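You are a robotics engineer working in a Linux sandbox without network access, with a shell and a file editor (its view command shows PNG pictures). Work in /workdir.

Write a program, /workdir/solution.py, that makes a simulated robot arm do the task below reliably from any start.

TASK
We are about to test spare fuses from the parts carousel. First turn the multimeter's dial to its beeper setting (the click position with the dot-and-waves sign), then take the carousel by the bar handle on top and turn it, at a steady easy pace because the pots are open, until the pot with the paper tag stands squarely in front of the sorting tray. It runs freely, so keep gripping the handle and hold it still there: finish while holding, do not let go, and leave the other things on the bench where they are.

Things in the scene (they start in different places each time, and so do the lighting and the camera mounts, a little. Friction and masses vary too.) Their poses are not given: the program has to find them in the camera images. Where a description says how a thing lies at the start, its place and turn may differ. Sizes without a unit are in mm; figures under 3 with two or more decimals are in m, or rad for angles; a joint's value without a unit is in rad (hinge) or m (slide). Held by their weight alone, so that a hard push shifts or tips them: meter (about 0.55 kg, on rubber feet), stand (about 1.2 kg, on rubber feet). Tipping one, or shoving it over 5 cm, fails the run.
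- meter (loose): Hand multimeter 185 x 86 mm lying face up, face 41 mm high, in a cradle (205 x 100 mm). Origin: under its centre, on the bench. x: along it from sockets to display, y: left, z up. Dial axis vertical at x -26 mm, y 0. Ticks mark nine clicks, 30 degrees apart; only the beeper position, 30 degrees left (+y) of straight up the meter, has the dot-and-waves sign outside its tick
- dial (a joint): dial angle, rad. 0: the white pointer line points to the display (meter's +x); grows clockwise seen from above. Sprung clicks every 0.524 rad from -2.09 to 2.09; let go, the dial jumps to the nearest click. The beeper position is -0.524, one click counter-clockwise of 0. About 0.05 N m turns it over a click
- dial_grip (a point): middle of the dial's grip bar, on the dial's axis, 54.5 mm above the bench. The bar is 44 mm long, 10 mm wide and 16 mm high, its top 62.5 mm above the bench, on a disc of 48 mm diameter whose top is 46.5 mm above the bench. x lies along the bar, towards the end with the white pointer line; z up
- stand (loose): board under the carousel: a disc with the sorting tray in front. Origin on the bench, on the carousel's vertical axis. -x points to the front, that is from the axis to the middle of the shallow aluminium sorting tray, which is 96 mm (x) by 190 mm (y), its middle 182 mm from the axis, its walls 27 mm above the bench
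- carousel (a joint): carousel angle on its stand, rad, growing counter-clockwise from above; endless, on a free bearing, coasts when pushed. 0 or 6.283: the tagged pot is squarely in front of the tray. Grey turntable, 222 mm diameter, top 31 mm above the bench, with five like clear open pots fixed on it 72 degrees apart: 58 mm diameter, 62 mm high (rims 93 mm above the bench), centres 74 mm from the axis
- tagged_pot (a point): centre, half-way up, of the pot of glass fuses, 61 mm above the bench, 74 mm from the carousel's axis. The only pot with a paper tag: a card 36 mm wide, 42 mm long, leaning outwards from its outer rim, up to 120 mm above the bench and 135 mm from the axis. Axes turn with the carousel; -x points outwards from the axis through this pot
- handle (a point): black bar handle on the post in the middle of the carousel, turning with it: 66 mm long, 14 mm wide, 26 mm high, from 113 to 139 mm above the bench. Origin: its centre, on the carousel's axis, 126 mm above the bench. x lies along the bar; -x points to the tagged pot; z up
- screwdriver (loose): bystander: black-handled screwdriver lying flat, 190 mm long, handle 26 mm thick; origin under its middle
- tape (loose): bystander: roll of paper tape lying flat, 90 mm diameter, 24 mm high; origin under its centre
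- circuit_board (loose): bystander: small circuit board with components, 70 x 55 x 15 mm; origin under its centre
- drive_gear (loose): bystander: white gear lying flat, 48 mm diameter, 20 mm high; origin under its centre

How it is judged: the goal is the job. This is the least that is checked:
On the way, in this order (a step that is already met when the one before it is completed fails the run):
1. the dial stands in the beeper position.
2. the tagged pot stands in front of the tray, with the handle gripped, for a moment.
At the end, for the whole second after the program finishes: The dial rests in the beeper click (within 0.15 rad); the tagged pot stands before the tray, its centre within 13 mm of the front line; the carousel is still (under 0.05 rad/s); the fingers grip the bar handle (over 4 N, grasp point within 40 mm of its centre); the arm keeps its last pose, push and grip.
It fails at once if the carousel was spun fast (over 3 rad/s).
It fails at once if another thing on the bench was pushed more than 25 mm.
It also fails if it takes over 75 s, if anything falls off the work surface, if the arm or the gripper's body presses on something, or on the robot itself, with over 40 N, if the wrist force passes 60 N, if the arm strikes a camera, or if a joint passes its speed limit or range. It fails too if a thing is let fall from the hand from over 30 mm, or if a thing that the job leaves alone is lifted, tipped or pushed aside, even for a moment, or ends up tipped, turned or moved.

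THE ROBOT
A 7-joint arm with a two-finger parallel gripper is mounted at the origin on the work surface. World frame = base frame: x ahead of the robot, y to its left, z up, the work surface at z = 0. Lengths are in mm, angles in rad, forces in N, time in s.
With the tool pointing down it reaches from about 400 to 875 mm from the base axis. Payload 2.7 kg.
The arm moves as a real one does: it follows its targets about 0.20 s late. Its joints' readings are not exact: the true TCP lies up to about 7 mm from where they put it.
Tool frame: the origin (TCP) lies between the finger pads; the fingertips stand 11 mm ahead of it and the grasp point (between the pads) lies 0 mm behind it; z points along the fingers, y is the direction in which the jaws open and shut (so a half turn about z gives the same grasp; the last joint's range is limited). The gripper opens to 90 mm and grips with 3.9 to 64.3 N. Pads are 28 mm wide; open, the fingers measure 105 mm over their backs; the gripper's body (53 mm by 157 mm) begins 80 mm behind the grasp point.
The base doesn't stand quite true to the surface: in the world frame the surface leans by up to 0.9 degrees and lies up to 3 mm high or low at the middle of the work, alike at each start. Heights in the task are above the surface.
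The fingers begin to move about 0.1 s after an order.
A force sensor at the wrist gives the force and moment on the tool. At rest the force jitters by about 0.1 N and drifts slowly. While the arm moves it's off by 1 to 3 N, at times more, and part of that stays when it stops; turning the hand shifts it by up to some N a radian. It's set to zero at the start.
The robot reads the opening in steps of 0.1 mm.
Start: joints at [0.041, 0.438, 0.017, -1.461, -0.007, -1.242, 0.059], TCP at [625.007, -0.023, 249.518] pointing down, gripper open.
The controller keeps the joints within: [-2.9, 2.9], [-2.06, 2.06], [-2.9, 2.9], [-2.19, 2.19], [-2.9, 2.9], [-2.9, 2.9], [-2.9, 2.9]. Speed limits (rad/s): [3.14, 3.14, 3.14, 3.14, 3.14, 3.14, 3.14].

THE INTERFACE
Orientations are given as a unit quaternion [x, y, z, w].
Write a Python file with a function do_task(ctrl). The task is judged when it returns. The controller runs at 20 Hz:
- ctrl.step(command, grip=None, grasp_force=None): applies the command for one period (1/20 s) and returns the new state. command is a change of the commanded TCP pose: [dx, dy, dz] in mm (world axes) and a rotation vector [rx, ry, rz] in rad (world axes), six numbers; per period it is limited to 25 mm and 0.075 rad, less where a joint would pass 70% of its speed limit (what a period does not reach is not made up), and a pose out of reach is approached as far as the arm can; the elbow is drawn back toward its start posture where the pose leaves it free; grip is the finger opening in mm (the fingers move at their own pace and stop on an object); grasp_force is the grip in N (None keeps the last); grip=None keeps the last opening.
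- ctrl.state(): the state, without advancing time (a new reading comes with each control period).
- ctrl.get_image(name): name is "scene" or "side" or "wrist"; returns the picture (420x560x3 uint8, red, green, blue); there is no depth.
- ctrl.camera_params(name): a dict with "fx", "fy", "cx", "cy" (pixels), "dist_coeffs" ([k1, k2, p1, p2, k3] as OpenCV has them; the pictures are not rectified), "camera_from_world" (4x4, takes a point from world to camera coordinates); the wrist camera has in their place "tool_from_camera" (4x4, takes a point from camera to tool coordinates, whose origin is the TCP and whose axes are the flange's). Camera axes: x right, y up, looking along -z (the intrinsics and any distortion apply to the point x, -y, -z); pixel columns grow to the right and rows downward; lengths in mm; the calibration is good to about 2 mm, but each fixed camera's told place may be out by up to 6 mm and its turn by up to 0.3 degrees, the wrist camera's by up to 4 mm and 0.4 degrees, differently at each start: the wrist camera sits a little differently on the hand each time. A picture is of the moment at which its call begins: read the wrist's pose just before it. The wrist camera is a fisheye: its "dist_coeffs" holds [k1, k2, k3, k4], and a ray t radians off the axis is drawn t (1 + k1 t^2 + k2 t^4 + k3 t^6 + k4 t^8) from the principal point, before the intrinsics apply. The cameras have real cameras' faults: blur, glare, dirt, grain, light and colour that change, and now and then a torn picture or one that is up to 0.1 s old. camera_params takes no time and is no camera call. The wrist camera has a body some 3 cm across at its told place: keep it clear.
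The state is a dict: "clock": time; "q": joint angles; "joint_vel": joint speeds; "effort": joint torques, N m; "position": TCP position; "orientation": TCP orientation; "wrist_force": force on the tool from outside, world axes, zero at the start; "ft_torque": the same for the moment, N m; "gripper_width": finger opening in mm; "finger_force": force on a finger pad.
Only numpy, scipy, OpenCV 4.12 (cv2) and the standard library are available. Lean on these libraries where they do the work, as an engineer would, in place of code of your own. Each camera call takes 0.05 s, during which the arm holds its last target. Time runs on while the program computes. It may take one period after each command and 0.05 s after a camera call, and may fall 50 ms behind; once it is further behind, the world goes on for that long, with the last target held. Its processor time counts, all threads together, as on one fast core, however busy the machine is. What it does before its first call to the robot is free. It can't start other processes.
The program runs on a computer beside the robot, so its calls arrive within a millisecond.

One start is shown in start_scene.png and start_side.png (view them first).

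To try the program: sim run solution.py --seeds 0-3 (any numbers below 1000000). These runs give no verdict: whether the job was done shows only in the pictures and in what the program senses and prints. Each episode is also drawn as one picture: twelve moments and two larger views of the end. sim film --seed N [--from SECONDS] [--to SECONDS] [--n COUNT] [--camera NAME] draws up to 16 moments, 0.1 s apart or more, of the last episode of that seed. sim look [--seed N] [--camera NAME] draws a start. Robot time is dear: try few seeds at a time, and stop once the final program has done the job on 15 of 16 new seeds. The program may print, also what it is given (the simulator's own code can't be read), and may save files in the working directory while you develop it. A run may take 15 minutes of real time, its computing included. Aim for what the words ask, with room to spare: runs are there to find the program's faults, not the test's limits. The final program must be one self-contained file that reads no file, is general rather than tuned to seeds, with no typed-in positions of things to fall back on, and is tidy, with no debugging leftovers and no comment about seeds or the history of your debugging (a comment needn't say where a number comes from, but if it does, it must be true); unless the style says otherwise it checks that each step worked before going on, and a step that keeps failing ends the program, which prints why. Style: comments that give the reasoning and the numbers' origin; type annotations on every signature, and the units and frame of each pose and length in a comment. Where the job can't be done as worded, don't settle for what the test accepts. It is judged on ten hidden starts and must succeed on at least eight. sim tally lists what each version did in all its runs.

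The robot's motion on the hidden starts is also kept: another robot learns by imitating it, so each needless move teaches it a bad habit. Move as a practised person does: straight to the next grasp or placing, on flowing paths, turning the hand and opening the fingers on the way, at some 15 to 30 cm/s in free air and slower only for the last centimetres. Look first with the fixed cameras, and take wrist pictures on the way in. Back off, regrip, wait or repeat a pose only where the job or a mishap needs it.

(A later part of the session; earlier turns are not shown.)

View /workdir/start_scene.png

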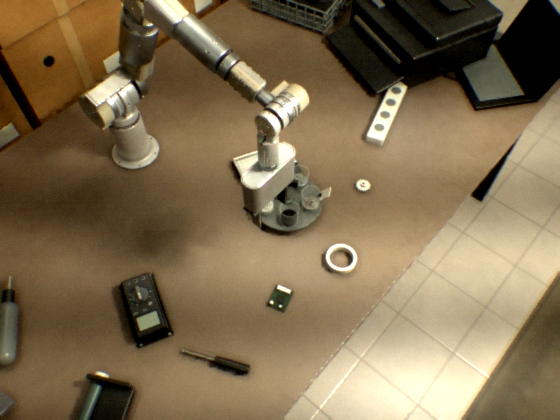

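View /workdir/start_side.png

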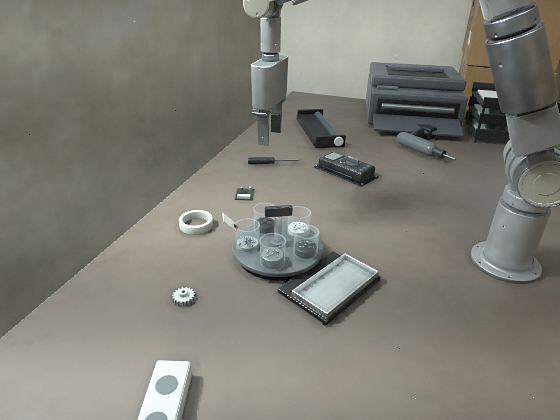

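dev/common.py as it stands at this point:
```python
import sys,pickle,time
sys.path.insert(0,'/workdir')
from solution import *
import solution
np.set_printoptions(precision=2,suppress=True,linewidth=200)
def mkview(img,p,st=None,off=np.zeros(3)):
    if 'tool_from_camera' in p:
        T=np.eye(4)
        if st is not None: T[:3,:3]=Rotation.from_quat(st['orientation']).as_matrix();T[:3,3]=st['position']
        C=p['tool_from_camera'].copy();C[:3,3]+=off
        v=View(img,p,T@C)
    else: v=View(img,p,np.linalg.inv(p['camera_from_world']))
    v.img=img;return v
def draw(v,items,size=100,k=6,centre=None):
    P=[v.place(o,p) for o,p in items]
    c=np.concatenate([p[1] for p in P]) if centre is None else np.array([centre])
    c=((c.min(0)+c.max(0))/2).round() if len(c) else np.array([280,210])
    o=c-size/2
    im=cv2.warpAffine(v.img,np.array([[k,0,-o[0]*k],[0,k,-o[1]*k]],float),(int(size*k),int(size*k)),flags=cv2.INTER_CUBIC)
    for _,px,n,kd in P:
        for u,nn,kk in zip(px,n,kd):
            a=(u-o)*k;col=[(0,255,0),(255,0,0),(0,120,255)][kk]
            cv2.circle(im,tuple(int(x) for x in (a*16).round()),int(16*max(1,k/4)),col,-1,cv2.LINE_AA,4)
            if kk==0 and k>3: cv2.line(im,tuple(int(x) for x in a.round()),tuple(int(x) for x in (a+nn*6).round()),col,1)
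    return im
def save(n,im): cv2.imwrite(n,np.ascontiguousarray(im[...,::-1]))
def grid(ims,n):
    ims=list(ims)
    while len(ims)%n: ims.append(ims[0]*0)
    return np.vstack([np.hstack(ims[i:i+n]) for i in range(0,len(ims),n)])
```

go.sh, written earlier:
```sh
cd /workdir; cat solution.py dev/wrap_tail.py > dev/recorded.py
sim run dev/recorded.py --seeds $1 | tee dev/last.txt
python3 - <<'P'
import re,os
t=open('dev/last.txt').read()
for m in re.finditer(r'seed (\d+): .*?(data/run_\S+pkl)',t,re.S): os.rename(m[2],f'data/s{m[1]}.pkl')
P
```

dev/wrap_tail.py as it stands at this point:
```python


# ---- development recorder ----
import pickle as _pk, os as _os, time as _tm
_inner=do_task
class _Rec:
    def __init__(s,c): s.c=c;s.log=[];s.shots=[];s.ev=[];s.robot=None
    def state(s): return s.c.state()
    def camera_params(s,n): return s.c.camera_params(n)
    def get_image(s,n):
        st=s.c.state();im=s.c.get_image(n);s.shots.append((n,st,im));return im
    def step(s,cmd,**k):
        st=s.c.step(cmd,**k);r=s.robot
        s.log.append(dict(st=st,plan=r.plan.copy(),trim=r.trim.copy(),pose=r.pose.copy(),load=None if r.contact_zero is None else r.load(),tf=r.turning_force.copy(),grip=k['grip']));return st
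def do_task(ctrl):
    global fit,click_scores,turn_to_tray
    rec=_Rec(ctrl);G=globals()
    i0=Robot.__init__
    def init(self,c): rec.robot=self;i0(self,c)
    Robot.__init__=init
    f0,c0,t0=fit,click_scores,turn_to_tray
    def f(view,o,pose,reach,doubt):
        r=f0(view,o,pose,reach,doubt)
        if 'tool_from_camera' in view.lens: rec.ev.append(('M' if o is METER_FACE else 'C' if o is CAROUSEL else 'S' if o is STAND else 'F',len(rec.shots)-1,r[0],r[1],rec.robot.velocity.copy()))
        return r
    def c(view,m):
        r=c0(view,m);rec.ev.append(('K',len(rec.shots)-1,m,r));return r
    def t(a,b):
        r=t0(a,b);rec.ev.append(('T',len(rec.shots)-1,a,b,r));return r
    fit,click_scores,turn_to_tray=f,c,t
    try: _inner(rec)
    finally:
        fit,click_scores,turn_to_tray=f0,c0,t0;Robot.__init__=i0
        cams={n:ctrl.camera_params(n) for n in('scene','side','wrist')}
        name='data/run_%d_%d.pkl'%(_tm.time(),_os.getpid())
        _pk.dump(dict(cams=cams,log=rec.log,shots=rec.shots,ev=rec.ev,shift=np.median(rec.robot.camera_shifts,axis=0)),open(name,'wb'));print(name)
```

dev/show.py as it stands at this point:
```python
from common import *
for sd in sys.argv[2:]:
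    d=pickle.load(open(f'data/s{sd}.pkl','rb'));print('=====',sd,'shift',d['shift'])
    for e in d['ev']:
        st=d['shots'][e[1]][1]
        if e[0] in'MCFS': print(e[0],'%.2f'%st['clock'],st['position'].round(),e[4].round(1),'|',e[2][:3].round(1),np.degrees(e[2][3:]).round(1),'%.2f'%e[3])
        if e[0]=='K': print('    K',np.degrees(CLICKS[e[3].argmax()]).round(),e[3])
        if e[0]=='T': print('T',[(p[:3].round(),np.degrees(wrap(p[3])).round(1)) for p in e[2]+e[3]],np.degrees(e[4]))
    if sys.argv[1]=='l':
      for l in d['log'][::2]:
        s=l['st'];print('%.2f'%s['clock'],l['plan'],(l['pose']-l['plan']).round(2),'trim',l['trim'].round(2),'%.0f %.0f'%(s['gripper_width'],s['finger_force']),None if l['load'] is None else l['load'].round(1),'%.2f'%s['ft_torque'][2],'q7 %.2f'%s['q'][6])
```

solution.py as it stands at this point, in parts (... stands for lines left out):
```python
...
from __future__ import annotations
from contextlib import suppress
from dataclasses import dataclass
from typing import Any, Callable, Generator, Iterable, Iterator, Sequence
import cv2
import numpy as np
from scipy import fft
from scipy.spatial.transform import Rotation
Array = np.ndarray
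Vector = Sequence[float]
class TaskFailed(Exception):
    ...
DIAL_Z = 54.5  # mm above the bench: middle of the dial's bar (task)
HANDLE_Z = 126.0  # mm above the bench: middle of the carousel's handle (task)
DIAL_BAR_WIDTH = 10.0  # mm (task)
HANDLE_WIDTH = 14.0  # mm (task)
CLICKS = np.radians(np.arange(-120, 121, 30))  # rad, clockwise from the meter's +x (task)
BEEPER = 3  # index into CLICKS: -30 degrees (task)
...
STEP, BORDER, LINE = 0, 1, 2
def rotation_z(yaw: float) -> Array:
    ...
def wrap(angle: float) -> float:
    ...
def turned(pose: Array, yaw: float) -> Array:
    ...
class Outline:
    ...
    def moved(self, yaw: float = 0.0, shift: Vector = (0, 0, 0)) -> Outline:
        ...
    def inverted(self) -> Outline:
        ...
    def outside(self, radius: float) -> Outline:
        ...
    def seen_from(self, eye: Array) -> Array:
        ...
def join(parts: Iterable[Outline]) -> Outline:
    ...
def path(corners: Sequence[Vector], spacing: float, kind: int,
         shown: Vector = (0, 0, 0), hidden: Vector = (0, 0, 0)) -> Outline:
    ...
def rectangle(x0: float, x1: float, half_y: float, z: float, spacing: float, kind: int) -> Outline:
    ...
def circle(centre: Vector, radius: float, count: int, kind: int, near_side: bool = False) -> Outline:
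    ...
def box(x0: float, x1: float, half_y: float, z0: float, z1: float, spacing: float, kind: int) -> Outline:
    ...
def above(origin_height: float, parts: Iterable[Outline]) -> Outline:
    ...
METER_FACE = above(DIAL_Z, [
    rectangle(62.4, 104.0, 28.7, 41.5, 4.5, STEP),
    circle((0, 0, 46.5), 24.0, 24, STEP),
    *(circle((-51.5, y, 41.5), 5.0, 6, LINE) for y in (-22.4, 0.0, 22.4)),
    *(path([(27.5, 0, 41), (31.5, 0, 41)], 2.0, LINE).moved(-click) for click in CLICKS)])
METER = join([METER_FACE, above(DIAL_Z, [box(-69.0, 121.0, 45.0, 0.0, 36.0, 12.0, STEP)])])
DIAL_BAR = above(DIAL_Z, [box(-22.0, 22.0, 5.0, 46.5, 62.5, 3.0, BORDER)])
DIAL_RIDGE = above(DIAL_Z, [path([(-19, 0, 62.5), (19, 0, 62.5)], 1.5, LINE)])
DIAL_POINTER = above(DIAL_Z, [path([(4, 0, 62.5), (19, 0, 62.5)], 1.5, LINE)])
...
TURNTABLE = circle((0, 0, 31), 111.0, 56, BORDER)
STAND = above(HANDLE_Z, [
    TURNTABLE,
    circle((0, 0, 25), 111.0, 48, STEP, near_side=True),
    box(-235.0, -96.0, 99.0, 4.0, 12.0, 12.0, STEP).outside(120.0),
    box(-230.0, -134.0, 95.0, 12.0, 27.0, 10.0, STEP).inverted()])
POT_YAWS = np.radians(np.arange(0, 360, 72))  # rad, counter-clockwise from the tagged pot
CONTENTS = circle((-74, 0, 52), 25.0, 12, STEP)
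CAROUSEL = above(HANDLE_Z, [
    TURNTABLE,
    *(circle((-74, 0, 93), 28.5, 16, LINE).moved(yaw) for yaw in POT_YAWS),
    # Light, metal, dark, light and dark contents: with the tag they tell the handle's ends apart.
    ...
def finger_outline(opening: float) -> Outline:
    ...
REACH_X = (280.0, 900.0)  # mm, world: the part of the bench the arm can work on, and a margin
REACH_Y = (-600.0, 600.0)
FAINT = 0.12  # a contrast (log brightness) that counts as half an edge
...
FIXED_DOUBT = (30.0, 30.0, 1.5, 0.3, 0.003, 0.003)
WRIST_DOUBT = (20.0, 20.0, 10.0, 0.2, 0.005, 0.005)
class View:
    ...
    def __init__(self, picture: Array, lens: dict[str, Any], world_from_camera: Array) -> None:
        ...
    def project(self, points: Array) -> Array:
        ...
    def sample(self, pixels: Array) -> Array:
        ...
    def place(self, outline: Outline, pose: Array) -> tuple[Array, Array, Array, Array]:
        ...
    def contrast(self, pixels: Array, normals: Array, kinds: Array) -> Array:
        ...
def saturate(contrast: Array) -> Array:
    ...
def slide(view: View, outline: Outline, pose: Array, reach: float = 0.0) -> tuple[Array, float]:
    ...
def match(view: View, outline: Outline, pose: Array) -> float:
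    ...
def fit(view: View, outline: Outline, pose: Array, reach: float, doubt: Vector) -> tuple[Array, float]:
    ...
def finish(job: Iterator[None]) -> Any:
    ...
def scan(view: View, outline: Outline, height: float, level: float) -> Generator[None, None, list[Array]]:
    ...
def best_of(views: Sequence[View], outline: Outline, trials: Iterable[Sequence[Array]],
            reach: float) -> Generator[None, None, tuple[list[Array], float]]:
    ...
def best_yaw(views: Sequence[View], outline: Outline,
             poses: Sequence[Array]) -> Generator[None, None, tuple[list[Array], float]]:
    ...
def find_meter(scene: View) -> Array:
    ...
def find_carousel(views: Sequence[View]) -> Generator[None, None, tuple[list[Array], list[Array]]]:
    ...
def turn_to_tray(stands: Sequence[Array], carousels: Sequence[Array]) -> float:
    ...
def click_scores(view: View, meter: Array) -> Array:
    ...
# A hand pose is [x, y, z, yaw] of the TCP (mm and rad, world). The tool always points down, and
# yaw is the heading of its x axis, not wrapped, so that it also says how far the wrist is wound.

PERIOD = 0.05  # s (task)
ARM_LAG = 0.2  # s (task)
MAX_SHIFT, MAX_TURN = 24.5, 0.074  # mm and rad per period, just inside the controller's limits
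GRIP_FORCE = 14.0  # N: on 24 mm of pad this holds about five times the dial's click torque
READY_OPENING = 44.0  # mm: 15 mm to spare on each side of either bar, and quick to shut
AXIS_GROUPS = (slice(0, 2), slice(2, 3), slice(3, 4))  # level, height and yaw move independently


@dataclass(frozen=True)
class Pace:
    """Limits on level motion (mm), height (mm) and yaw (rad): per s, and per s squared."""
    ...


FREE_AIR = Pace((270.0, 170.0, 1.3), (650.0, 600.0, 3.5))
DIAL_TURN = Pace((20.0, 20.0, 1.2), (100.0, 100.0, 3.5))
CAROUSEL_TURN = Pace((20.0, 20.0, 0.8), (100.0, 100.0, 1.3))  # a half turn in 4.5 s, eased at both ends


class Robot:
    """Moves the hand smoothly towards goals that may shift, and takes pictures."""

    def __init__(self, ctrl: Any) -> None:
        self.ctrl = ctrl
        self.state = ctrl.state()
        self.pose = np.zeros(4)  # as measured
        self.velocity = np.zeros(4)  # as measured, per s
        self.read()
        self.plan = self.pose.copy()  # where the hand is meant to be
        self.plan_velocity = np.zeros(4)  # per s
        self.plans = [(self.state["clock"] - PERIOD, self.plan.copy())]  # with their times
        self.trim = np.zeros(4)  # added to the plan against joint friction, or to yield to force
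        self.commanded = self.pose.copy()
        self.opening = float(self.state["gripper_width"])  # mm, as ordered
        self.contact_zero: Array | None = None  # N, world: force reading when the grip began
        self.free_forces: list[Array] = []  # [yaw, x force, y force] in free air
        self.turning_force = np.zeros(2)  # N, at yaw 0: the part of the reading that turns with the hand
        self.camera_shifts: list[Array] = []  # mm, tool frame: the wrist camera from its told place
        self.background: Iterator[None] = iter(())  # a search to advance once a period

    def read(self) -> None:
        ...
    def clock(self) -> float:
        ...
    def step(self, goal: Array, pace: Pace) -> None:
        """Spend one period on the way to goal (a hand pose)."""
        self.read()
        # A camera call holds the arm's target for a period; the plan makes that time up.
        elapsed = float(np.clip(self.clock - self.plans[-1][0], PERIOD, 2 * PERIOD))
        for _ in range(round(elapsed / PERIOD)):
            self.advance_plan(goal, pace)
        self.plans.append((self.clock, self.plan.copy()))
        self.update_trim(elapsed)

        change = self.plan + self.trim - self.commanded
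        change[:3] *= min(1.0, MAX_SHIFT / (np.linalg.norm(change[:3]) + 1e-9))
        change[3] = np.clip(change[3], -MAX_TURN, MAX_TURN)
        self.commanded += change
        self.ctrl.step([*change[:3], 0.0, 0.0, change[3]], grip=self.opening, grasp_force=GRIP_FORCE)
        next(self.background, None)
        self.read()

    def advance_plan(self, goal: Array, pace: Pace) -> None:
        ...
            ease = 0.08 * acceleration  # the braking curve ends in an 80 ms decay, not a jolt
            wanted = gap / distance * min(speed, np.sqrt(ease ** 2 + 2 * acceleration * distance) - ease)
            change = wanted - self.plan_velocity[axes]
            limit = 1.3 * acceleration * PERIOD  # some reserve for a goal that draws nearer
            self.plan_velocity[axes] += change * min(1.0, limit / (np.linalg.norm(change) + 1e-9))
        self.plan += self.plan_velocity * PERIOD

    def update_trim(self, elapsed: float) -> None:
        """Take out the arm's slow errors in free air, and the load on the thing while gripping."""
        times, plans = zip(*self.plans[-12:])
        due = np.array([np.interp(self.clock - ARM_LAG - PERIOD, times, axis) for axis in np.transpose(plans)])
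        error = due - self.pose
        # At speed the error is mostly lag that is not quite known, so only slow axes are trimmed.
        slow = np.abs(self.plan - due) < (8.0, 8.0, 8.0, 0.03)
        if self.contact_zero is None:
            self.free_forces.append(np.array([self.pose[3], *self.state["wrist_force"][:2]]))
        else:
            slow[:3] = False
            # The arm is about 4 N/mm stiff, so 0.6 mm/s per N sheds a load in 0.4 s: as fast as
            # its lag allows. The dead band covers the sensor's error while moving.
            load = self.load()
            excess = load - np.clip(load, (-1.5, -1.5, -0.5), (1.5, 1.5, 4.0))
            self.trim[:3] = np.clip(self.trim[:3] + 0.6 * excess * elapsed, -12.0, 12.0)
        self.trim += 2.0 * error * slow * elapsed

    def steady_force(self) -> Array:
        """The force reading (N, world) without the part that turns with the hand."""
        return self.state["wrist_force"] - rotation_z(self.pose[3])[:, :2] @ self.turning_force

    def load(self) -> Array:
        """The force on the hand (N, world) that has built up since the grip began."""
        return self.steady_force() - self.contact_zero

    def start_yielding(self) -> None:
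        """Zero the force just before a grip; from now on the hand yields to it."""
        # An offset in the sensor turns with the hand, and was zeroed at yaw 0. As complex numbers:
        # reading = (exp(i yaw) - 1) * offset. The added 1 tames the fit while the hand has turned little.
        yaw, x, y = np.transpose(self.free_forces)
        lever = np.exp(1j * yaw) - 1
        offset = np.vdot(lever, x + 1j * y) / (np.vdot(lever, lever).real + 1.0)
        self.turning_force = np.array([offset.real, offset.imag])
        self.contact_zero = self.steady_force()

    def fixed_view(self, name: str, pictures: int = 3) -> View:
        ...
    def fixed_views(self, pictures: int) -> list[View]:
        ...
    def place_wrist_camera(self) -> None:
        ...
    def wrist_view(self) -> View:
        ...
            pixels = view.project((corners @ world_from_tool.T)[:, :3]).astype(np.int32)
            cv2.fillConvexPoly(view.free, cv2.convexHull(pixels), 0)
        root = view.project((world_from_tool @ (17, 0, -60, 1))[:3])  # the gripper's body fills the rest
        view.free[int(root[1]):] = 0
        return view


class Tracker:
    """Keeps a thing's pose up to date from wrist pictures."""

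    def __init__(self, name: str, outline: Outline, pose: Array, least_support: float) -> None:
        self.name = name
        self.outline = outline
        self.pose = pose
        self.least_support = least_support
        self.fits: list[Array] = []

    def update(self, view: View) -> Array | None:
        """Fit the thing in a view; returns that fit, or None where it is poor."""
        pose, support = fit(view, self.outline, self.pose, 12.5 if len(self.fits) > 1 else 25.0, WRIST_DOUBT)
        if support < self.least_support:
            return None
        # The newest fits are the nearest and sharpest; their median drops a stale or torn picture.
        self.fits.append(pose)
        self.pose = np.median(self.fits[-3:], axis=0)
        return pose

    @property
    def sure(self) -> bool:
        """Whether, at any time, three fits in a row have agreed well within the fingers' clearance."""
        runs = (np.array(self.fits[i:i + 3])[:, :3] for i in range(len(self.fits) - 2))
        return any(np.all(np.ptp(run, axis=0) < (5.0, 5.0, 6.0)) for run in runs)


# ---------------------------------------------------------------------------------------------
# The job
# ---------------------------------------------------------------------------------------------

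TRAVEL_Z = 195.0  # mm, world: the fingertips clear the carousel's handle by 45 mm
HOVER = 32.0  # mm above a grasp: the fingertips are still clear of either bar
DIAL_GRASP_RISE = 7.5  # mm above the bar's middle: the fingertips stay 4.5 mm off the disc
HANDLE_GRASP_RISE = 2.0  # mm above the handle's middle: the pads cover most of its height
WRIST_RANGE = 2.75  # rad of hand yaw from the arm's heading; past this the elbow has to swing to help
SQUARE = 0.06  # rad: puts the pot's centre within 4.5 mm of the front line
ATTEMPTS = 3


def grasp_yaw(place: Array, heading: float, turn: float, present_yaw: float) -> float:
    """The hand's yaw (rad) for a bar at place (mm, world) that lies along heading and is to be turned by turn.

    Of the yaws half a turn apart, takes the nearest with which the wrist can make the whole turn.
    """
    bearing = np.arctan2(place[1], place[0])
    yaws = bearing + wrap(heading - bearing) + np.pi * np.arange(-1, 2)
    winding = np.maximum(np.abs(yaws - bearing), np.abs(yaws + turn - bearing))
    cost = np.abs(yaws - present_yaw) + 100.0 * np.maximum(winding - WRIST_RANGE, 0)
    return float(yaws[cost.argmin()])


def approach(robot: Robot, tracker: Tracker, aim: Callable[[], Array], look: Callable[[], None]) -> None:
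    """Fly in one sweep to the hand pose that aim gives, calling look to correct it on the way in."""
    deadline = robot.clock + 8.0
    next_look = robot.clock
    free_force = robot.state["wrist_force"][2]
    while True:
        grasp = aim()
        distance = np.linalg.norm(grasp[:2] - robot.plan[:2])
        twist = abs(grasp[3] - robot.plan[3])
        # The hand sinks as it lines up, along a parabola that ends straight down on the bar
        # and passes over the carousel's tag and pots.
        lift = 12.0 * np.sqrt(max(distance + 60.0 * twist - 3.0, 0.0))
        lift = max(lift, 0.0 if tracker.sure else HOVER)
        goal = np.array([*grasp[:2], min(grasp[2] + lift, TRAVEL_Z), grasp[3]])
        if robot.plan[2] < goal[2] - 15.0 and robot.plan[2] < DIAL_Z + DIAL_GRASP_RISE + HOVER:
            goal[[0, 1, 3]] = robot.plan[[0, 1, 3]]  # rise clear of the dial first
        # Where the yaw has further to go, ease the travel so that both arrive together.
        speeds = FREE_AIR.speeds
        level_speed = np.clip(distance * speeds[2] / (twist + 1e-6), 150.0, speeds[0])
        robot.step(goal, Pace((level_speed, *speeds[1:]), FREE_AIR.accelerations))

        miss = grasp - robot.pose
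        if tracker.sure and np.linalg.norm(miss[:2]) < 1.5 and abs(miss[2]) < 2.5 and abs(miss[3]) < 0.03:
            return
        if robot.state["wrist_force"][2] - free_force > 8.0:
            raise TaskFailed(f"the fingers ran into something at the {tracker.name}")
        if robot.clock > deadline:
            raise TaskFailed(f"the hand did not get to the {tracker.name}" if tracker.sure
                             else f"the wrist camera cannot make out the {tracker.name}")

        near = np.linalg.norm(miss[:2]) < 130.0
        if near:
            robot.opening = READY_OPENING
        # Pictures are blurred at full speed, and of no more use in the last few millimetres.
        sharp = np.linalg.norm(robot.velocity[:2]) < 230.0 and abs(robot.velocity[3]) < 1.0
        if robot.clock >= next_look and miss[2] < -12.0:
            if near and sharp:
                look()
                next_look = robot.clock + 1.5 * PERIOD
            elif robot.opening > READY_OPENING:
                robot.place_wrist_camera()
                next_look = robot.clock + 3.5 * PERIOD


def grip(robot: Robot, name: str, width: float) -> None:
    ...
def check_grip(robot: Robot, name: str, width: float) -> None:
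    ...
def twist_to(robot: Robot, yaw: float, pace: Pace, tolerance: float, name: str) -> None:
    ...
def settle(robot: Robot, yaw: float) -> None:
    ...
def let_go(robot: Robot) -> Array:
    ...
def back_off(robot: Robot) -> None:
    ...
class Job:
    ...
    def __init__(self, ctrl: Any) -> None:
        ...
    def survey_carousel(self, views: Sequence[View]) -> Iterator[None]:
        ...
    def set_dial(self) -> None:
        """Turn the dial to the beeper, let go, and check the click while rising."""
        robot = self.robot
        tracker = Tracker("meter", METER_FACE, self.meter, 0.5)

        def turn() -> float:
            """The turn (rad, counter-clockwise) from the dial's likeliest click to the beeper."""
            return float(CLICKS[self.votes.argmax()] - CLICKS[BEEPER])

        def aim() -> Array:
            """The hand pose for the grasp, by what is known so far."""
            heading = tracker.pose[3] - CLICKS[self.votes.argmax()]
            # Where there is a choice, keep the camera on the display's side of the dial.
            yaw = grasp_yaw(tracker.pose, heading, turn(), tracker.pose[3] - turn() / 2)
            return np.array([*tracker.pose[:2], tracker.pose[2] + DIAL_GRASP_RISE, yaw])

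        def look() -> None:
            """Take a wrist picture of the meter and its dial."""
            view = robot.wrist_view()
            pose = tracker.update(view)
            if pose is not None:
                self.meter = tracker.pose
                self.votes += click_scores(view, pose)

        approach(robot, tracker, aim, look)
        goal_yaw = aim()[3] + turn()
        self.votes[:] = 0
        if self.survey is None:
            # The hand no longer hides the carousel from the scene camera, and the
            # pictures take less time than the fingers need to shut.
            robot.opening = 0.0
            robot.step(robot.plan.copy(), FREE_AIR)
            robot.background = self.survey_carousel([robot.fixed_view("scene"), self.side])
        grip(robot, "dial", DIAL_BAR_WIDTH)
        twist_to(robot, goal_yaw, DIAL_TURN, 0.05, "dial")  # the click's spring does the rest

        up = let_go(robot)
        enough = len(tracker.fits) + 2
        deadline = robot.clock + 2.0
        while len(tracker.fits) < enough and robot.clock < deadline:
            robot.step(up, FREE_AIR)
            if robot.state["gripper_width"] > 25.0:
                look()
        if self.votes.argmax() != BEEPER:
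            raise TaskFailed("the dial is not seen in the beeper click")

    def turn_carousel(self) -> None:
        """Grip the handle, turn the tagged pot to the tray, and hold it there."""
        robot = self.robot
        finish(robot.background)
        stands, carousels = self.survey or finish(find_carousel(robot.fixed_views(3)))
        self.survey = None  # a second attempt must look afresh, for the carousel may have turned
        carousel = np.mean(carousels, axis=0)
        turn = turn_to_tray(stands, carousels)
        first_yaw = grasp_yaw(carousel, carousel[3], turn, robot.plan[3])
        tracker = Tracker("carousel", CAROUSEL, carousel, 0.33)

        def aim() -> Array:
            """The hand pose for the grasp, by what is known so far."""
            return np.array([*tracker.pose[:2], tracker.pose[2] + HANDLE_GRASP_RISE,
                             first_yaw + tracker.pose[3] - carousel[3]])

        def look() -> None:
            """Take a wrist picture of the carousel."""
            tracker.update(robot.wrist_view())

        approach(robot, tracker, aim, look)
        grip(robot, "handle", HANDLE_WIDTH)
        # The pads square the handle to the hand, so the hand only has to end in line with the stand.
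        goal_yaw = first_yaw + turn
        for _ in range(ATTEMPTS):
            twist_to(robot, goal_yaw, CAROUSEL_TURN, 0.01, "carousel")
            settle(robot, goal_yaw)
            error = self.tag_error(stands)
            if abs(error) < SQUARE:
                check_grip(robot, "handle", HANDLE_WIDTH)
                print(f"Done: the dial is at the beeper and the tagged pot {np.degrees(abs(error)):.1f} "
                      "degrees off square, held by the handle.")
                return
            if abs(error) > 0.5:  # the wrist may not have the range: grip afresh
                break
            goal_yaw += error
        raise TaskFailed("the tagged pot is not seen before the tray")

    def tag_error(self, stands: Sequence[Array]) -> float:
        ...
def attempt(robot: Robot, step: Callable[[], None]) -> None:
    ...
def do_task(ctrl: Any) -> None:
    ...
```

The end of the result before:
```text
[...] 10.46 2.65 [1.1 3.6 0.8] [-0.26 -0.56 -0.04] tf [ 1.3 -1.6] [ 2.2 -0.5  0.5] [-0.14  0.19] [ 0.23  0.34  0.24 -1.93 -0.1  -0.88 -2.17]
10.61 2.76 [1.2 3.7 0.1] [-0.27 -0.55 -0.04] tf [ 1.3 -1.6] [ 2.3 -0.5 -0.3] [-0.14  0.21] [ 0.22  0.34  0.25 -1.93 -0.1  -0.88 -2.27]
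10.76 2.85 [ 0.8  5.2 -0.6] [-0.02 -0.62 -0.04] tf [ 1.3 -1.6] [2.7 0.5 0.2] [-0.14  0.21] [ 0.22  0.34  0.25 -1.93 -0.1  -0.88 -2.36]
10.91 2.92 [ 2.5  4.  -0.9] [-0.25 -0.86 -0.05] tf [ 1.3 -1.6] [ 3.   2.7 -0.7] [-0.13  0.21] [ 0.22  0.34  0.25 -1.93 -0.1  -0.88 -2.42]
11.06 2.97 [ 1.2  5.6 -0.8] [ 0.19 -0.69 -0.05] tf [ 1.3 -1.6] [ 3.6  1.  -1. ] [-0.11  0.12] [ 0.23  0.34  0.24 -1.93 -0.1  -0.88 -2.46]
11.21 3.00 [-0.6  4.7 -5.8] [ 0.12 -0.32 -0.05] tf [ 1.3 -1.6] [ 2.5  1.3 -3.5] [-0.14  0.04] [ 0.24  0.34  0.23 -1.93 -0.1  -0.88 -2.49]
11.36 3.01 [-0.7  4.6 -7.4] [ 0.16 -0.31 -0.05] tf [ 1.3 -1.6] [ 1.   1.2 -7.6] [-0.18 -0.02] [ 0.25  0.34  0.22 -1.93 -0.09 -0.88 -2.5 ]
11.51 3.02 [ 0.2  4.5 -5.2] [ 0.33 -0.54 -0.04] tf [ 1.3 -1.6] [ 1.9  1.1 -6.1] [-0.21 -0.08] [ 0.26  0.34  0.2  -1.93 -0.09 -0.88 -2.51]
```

```bash
cd /workdir; python3 - <<'E'
s=open('solution.py').read()
def rep(a,b):
    global s
    assert s.count(a)==1,a
    s=s.replace(a,b)
def between(a,b,new):
    global s
    i=s.index(a);j=s.index(b,i);s=s[:i]+new+s[j:]
rep('''        self.trim = np.zeros(4)  # added to the plan against joint friction, or to yield to force
''','''        self.trim = np.zeros(4)  # added to the plan, for motion that the controller dropped
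        self.give = np.zeros(3)  # mm, world: added to the plan while gripping
        self.anchor = np.zeros(2)  # mm, world: where the grip began
''')
rep('''        self.update_trim(elapsed)

        change = self.plan + self.trim - self.commanded
''','''        self.update_trim(elapsed)
        self.update_give(elapsed)

        change = self.plan + self.trim + (*self.give, 0.0) - self.commanded
''')
between('    def update_trim(','    def steady_force(','''    def update_trim(self, elapsed: float) -> None:
        """Work off an error that stays after the hand should have arrived (elapsed: s)."""
        times, plans = zip(*self.plans[-12:])
        due = np.array([np.interp(self.clock - ARM_LAG - PERIOD, times, axis) for axis in np.transpose(plans)])
        # On the move the error is lag and joint friction, which pass by themselves.
        if np.all(np.abs(self.plan - due) < (2.0, 2.0, 2.0, 0.01)):
            axes = slice(0, 4) if self.contact_zero is None else slice(3, 4)
            self.trim[axes] += 2.5 * elapsed * beyond(due - self.pose, (0.7, 0.7, 1.0, 0.003))[axes]

    def update_give(self, elapsed: float) -> None:
        """While gripping, keep the thing in its place with little force on it (elapsed: s).

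        When the hand turns, the big joints creep and stick, which would bend the TCP off by several mm.
        """
        if self.contact_zero is None:
            self.free_forces.append(np.array([self.pose[3], *self.state["wrist_force"][:2]]))
            self.give *= np.exp(-elapsed / 0.3)
            return
        # The arm is about 4 N/mm stiff, so 0.6 mm/s per N sheds a load in 0.4 s, as fast as its lag
        # allows. The sideways dead band covers the sensor's error while moving.
        press = PRESS if self.state["finger_force"] > 0.8 * GRIP_FORCE else 0.0
        rate = 0.6 * beyond(self.load() - (0.0, 0.0, press), (1.5, 1.5, 2.0))
        # A thing can also slide under less force than that, and then the hand is seen to move.
        rate[:2] += 3.0 * beyond(self.anchor - self.pose[:2], (0.3, 0.3))
        self.give = np.clip(self.give + rate * elapsed, -10.0, 10.0)

''')
rep('''        self.contact_zero = self.steady_force()
''','''        self.contact_zero = self.steady_force()
        self.anchor = self.pose[:2].copy()
''')
rep('''READY_OPENING =''','''PRESS = 8.0  # N downwards while gripping: it keeps the weight on the feet, so that they do not slide
READY_OPENING =''')
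rep('''class Robot:''','''def beyond(values: Array, band: Vector) -> Array:
    """The part of each value that lies outside its dead band."""
    return values - np.clip(values, np.negative(band), band)


class Robot:''')
between('class Tracker:','# ------','''class Tracker:
    """Keeps a thing's pose up to date from wrist pictures."""

    def __init__(self, robot: Robot, name: str, outline: Outline, pose: Array, least_support: float) -> None:
        self.robot = robot
        self.name = name
        self.outline = outline
        self.pose = pose
        self.least_support = least_support
        self.fits: list[Array] = []  # poses
        self.velocities: list[Array] = []  # the hand's at each fit, per s
        self.sure = False  # whether three fits have agreed

    def look(self) -> tuple[View, Array] | None:
        """Take a wrist picture; returns it with the thing's pose in it, unless the fit is poor."""
        view = self.robot.wrist_view()
        pose, support = fit(view, self.outline, self.pose, 15.0 if self.sure else 25.0, WRIST_DOUBT)
        if support < self.least_support:
            return None
        self.fits.append(pose)
        self.velocities.append(self.robot.velocity)
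        self.combine(np.array(self.fits[-5:]), np.array(self.velocities[-5:]))
        return view, pose

    def combine(self, fits: Array, velocities: Array) -> None:
        """Take the pose that best explains the newest fits, some of which may be from old pictures.

        An old picture shows the thing too far ahead, by the hand's motion in the picture's age.
        """
        scale = np.array([1.0, 1.0, 0.7, 60.0])  # to mm that matter: height less, yaw as a lever
        ages = np.linspace(0.0, 0.13, 14)[:, None, None]  # s: up to 0.1 (task), and more when braking
        gaps = (fits[None, :, :4] - fits[:, None, :4]) * scale  # [taken as true, other fit]
        misfit = np.linalg.norm(gaps[:, None] - ages * velocities * scale, axis=-1).min(1)
        newness = np.arange(len(fits)) + 2.0  # the newer fits are nearer and sharper
        best = (np.minimum(misfit, 5.0) @ newness - 0.1 * newness).argmin()
        alike = np.linalg.norm(gaps[best], axis=-1) < 1.5
        self.pose = np.average(fits, axis=0, weights=alike * newness)
        self.sure |= bool(np.sum(misfit[best] < 3.0) >= 3)


''')
rep('Tracker("meter", METER_FACE, self.meter, 0.5)','Tracker(robot, "meter", METER_FACE, self.meter, 0.42)')
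rep('Tracker("carousel",','Tracker(robot, "carousel",')
rep('''            view = robot.wrist_view()
            pose = tracker.update(view)
            if pose is not None:
                self.meter = tracker.pose
                self.votes += click_scores(view, pose)
''','''            if seen := tracker.look():
                self.meter = tracker.pose
                self.votes += click_scores(*seen)
''')
rep('''        def look() -> None:
            """Take a wrist picture of the carousel."""
            tracker.update(robot.wrist_view())

        approach(robot, tracker, aim, look)''','''        approach(robot, tracker, aim, tracker.look)''')
rep("look: Callable[[], None]) -> None","look: Callable[[], Any]) -> None")
rep('''    next_look = robot.clock
''','''    next_look = robot.clock
    ceiling = max(TRAVEL_Z, robot.plan[2])
''')
rep("min(grasp[2] + lift, TRAVEL_Z), grasp[3]])","min(grasp[2] + lift, ceiling), grasp[3]])")
open('solution.py','w').write(s)
w=open('dev/wrap_tail.py').read()
w=w.replace("m,r));return r","m,r.copy()));return r").replace("trim=r.trim.copy()","trim=r.trim+(*r.give,0)")
open('dev/wrap_tail.py','w').write(w)
E
cat > dev/summ.py <<'E'
from common import *
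ims=[]
for sd in sys.argv[1:]:
    d=pickle.load(open(f'data/s{sd}.pkl','rb'));L=d['log'];print('== seed',sd,'shift',d['shift'].round(1),'nF',sum(e[0]=='F' and e[3]>.45 for e in d['ev']),'tf',L[-1]['tf'].round(1),'max|q7| %.2f |q3| %.2f'%tuple(np.abs([l['st']['q'] for l in L]).max(0)[[6,2]]))
    con=np.array([l['load'] is not None for l in L]);ed=np.flatnonzero(np.diff(np.r_[0,con,0]))
    for a,b in zip(ed[::2],ed[1::2]):
        P=np.array([l['pose'] for l in L[a:b]]);F=np.array([l['load'] for l in L[a:b]]);t=L[a]['st']['clock']
        ev=[e for e in d['ev'] if e[0] in 'MC' and t-2.5<d['shots'][e[1]][1]['clock']<t]
        print('  grip %.1f-%.1f'%(t,L[b-1]['st']['clock']),'at',P[0].round(1),'turn %.0f'%np.degrees(P[-1,3]-P[0,3]),'err0',(P[0]-L[a]['plan'])[:3].round(1),'drift max %.1f'%np.linalg.norm(P[:,:2]-P[0,:2],axis=1).max(),'end',(P[-1]-P[0])[:3].round(1),'Fxy %.0f Fz %.0f..%.0f'%(np.linalg.norm(F[:,:2],axis=1).max(),F[:,2].min(),F[:,2].max()),'Mz %.2f'%max(abs(l['st']['ft_torque'][2]) for l in L[a:b]))
        print('      support',np.array([e[3] for e in ev]),'last fit',ev[-1][2][:3].round(1))
    K=[e for e in d['ev'] if e[0]=='K'];print('  clicks',[(int(round(np.degrees(CLICKS[e[3].argmax()]))),round(float(np.diff(np.sort(e[3]))[-1]),1)) for e in K])
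    if len(ed):
        t=L[ed[0]]['st']['clock'];M=[e for e in d['ev'] if e[0]=='M' and e[3]>.42]
        b=[e[2] for e in M if d['shots'][e[1]][1]['clock']<t];a=[e[2] for e in M if d['shots'][e[1]][1]['clock']>t]
        if a: print('  meter moved',(a[0]-b[-1])[:2].round(1),np.degrees(a[0]-b[-1])[3].round(1))
    T=[e for e in d['ev'] if e[0]=='T']
    for e in T: print('  stand',np.degrees([wrap(p[3]) for p in e[2]]).round(1),'car',np.degrees([wrap(p[3]) for p in e[3]]).round(1),'turn %.1f'%np.degrees(e[4]),'stand moved',(np.array(e[2])-T[0][2])[:,:2].round(1).ravel())
E
bash dev/go.sh 1-4; python3 dev/summ.py 1 2 3 4
```

```text
seed 1: ran (13.02 s, 0.42 s of it while the program computed)
  peaks (forces smoothed over 0.04 s; joint_speed as a share of its limit): {'wrist_N': 26.58, 'joint_speed': 0.33}
  printed:
    Done: the dial is at the beeper and the tagged pot 0.5 degrees off square, held by the handle.
    data/run_1799219376_13004.pkl
seed 2: ran (13.11 s, 0.46 s of it while the program computed)
  peaks (forces smoothed over 0.04 s; joint_speed as a share of its limit): {'wrist_N': 29.8, 'joint_speed': 0.27}
  printed:
    Done: the dial is at the beeper and the tagged pot 0.9 degrees off square, held by the handle.
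    data/run_1799219376_13003.pkl
seed 3: ran (13.19 s, 0.49 s of it while the program computed)
  peaks (forces smoothed over 0.04 s; joint_speed as a share of its limit): {'wrist_N': 31.14, 'joint_speed': 0.27}
  printed:
    Done: the dial is at the beeper and the tagged pot 0.0 degrees off square, held by the handle.
    data/run_1799219374_13006.pkl
seed 4: ran (13.54 s, 0.44 s of it while the program computed)
  peaks (forces smoothed over 0.04 s; joint_speed as a share of its limit): {'wrist_N': 25.54, 'joint_speed': 0.37}
  printed:
    Done: the dial is at the beeper and the tagged pot 0.9 degrees off square, held by the handle.
    data/run_1799219376_13009.pkl
seed 1 drawn, picture: /workdir/pics/film_9_1.png
seed 2 drawn, picture: /workdir/pics/film_9_2.png
seed 3 drawn, picture: /workdir/pics/film_9_3.png
seed 4 drawn, picture: /workdir/pics/film_9_4.png
4 run
== seed 1 shift [ 3.1  2.2 -0.3] nF 6 tf [ 1.2 -1.6] max|q7| 2.52 |q3| 0.30
  grip 3.2-4.8 at [ 408.8 -286.8   67.6   -0.6] turn 59 err0 [0.8 0.5 0.7] drift max 0.3 end [-0.1 -0.3 -1. ] Fxy 8 Fz -0..26 Mz 0.09
      support [0.5  0.46 0.69 0.75 0.79 0.94 0.95 0.93] last fit [ 407.7 -287.5   55.7]
  grip 8.3-11.4 at [484.8 181.9 129.8   1.5] turn 86 err0 [-0.3 -1.1 -0.3] drift max 1.8 end [-0.7 -0.2 -0.9] Fxy 10 Fz -0..21 Mz 0.06
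      support [0.45 0.42 0.47 0.48 0.58 0.57 0.55 0.6 ] last fit [485.  182.9 128.4]
  clicks [(30, 1.1), (60, 0.0), (30, 0.3), (30, 0.7), (30, 0.8), (30, 0.7), (30, 0.8), (30, 0.8), (30, 0.7), (-30, 0.6), (-30, 0.6)]
  meter moved [0.7 0.1] -0.3
  stand [-7.7 -6.9] car [-93.3 -93.4] turn 86.0 stand moved [0. 0. 0. 0.]
  stand [-7.5 -7.8] car [-8.3 -6. ] turn -0.5 stand moved [-1.2 -0.5 -2.9 -4.8]
== seed 2 shift [ 4.2 -1.3 -0.9] nF 7 tf [ 0.5 -0.3] max|q7| 2.28 |q3| 0.25
  grip 3.4-4.6 at [ 390.5 -324.5   67.1   -0.4] turn 29 err0 [1.  0.5 0.7] drift max 0.5 end [-0.2 -0.4 -0.7] Fxy 9 Fz -0..30 Mz 0.09
      support [0.67 0.7  0.69 0.66 0.72 0.92 0.9  0.9 ] last fit [ 389.5 -325.1   54.3]
  grip 8.2-11.5 at [524.8 132.1 129.5   1. ] turn 96 err0 [-0.  -0.9 -0. ] drift max 1.4 end [-1.4  0.  -0.9] Fxy 13 Fz -5..23 Mz 0.06
      support [0.4  0.44 0.51 0.57 0.59 0.62 0.62 0.64 0.63] last fit [524.6 132.9 127.7]
  clicks [(0, 1.2), (-60, 0.2), (0, 0.6), (0, 0.6), (0, 0.6), (0, 0.5), (0, 0.7), (0, 0.7), (0, 0.8), (-30, 0.9), (-30, 0.9)]
  meter moved [0.3 0. ] -0.5
  stand [-26.5 -27. ] car [-121.8 -121.4] turn 94.8 stand moved [0. 0. 0. 0.]
  stand [-27.5 -27. ] car [-26.2 -26.5] turn -0.9 stand moved [-1.6 -0.6 -1.7 -0.1]
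== seed 3 shift [ 1.7 -0.3  1.1] nF 4 tf [0.3 0.5] max|q7| 1.67 |q3| 0.28
  grip 3.3-4.4 at [ 540.8 -363.4   67.9    0.1] turn 29 err0 [0.7 0.4 0.8] drift max 0.3 end [-0.2  0.1 -0.7] Fxy 12 Fz 0..30 Mz 0.12
      support [0.62 0.61 0.78 0.8  0.96 0.95 0.92] last fit [ 540.1 -363.8   59.5]
  grip 8.6-11.5 at [600.3 238.8 129.3   1.6] turn -80 err0 [-0.8 -0.4 -0.7] drift max 0.8 end [ 0.   0.  -0.9] Fxy 7 Fz -1..17 Mz 0.03
      support [0.34 0.32 0.41 0.5  0.52 0.59 0.55 0.59] last fit [601.1 239.1 128.4]
  clicks [(0, 1.1), (0, 0.5), (0, 0.6), (0, 0.5), (0, 0.6), (0, 0.6), (0, 0.7), (0, 0.7), (-30, 0.8), (-30, 0.8)]
  meter moved [ 0.1 -0.3] 0.3
  stand [13.9 13.5] car [94.6 94.4] turn -80.8 stand moved [0. 0. 0. 0.]
  stand [14.  13.4] car [13.2 14.3] turn -0.0 stand moved [-0.4  0.2 -0.3 -0.5]
== seed 4 shift [ 0.4 -0.7 -3. ] nF 5 tf [-1.1 -0.9] max|q7| 2.43 |q3| 0.26
  grip 3.2-4.3 at [ 393.6 -223.9   65.7   -0.1] turn 29 err0 [ 0.5 -0.2  0.8] drift max 0.3 end [ 0.2 -0.1 -1.3] Fxy 5 Fz -0..26 Mz 0.08
      support [0.39 0.53 0.88 0.87 0.87 0.84 0.95 0.92] last fit [ 393.1 -223.6   57.2]
  grip 7.5-12.0 at [518.5 106.4 128.9   0.2] turn 149 err0 [ 0.6 -0.8  0.4] drift max 1.8 end [-1.8 -0.3 -1. ] Fxy 12 Fz -7..26 Mz 0.14
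      support [0.35 0.37 0.41 0.51 0.57 0.54 0.59] last fit [517.8 107.3 127.1]
  clicks [(0, 1.0), (0, 0.8), (0, 1.0), (0, 1.0), (0, 1.0), (0, 1.0), (0, 1.0), (0, 1.0), (-30, 0.5), (-30, 0.4)]
  meter moved [ 0.1 -0.8] -0.0
  stand [-21.2 -20.6] car [-170.1 -170.4] turn 149.3 stand moved [0. 0. 0. 0.]
  stand [-21.5 -21.6] car [-20.8 -20.5] turn -0.9 stand moved [-1.4 -1.8 -3.1 -4.7]
```

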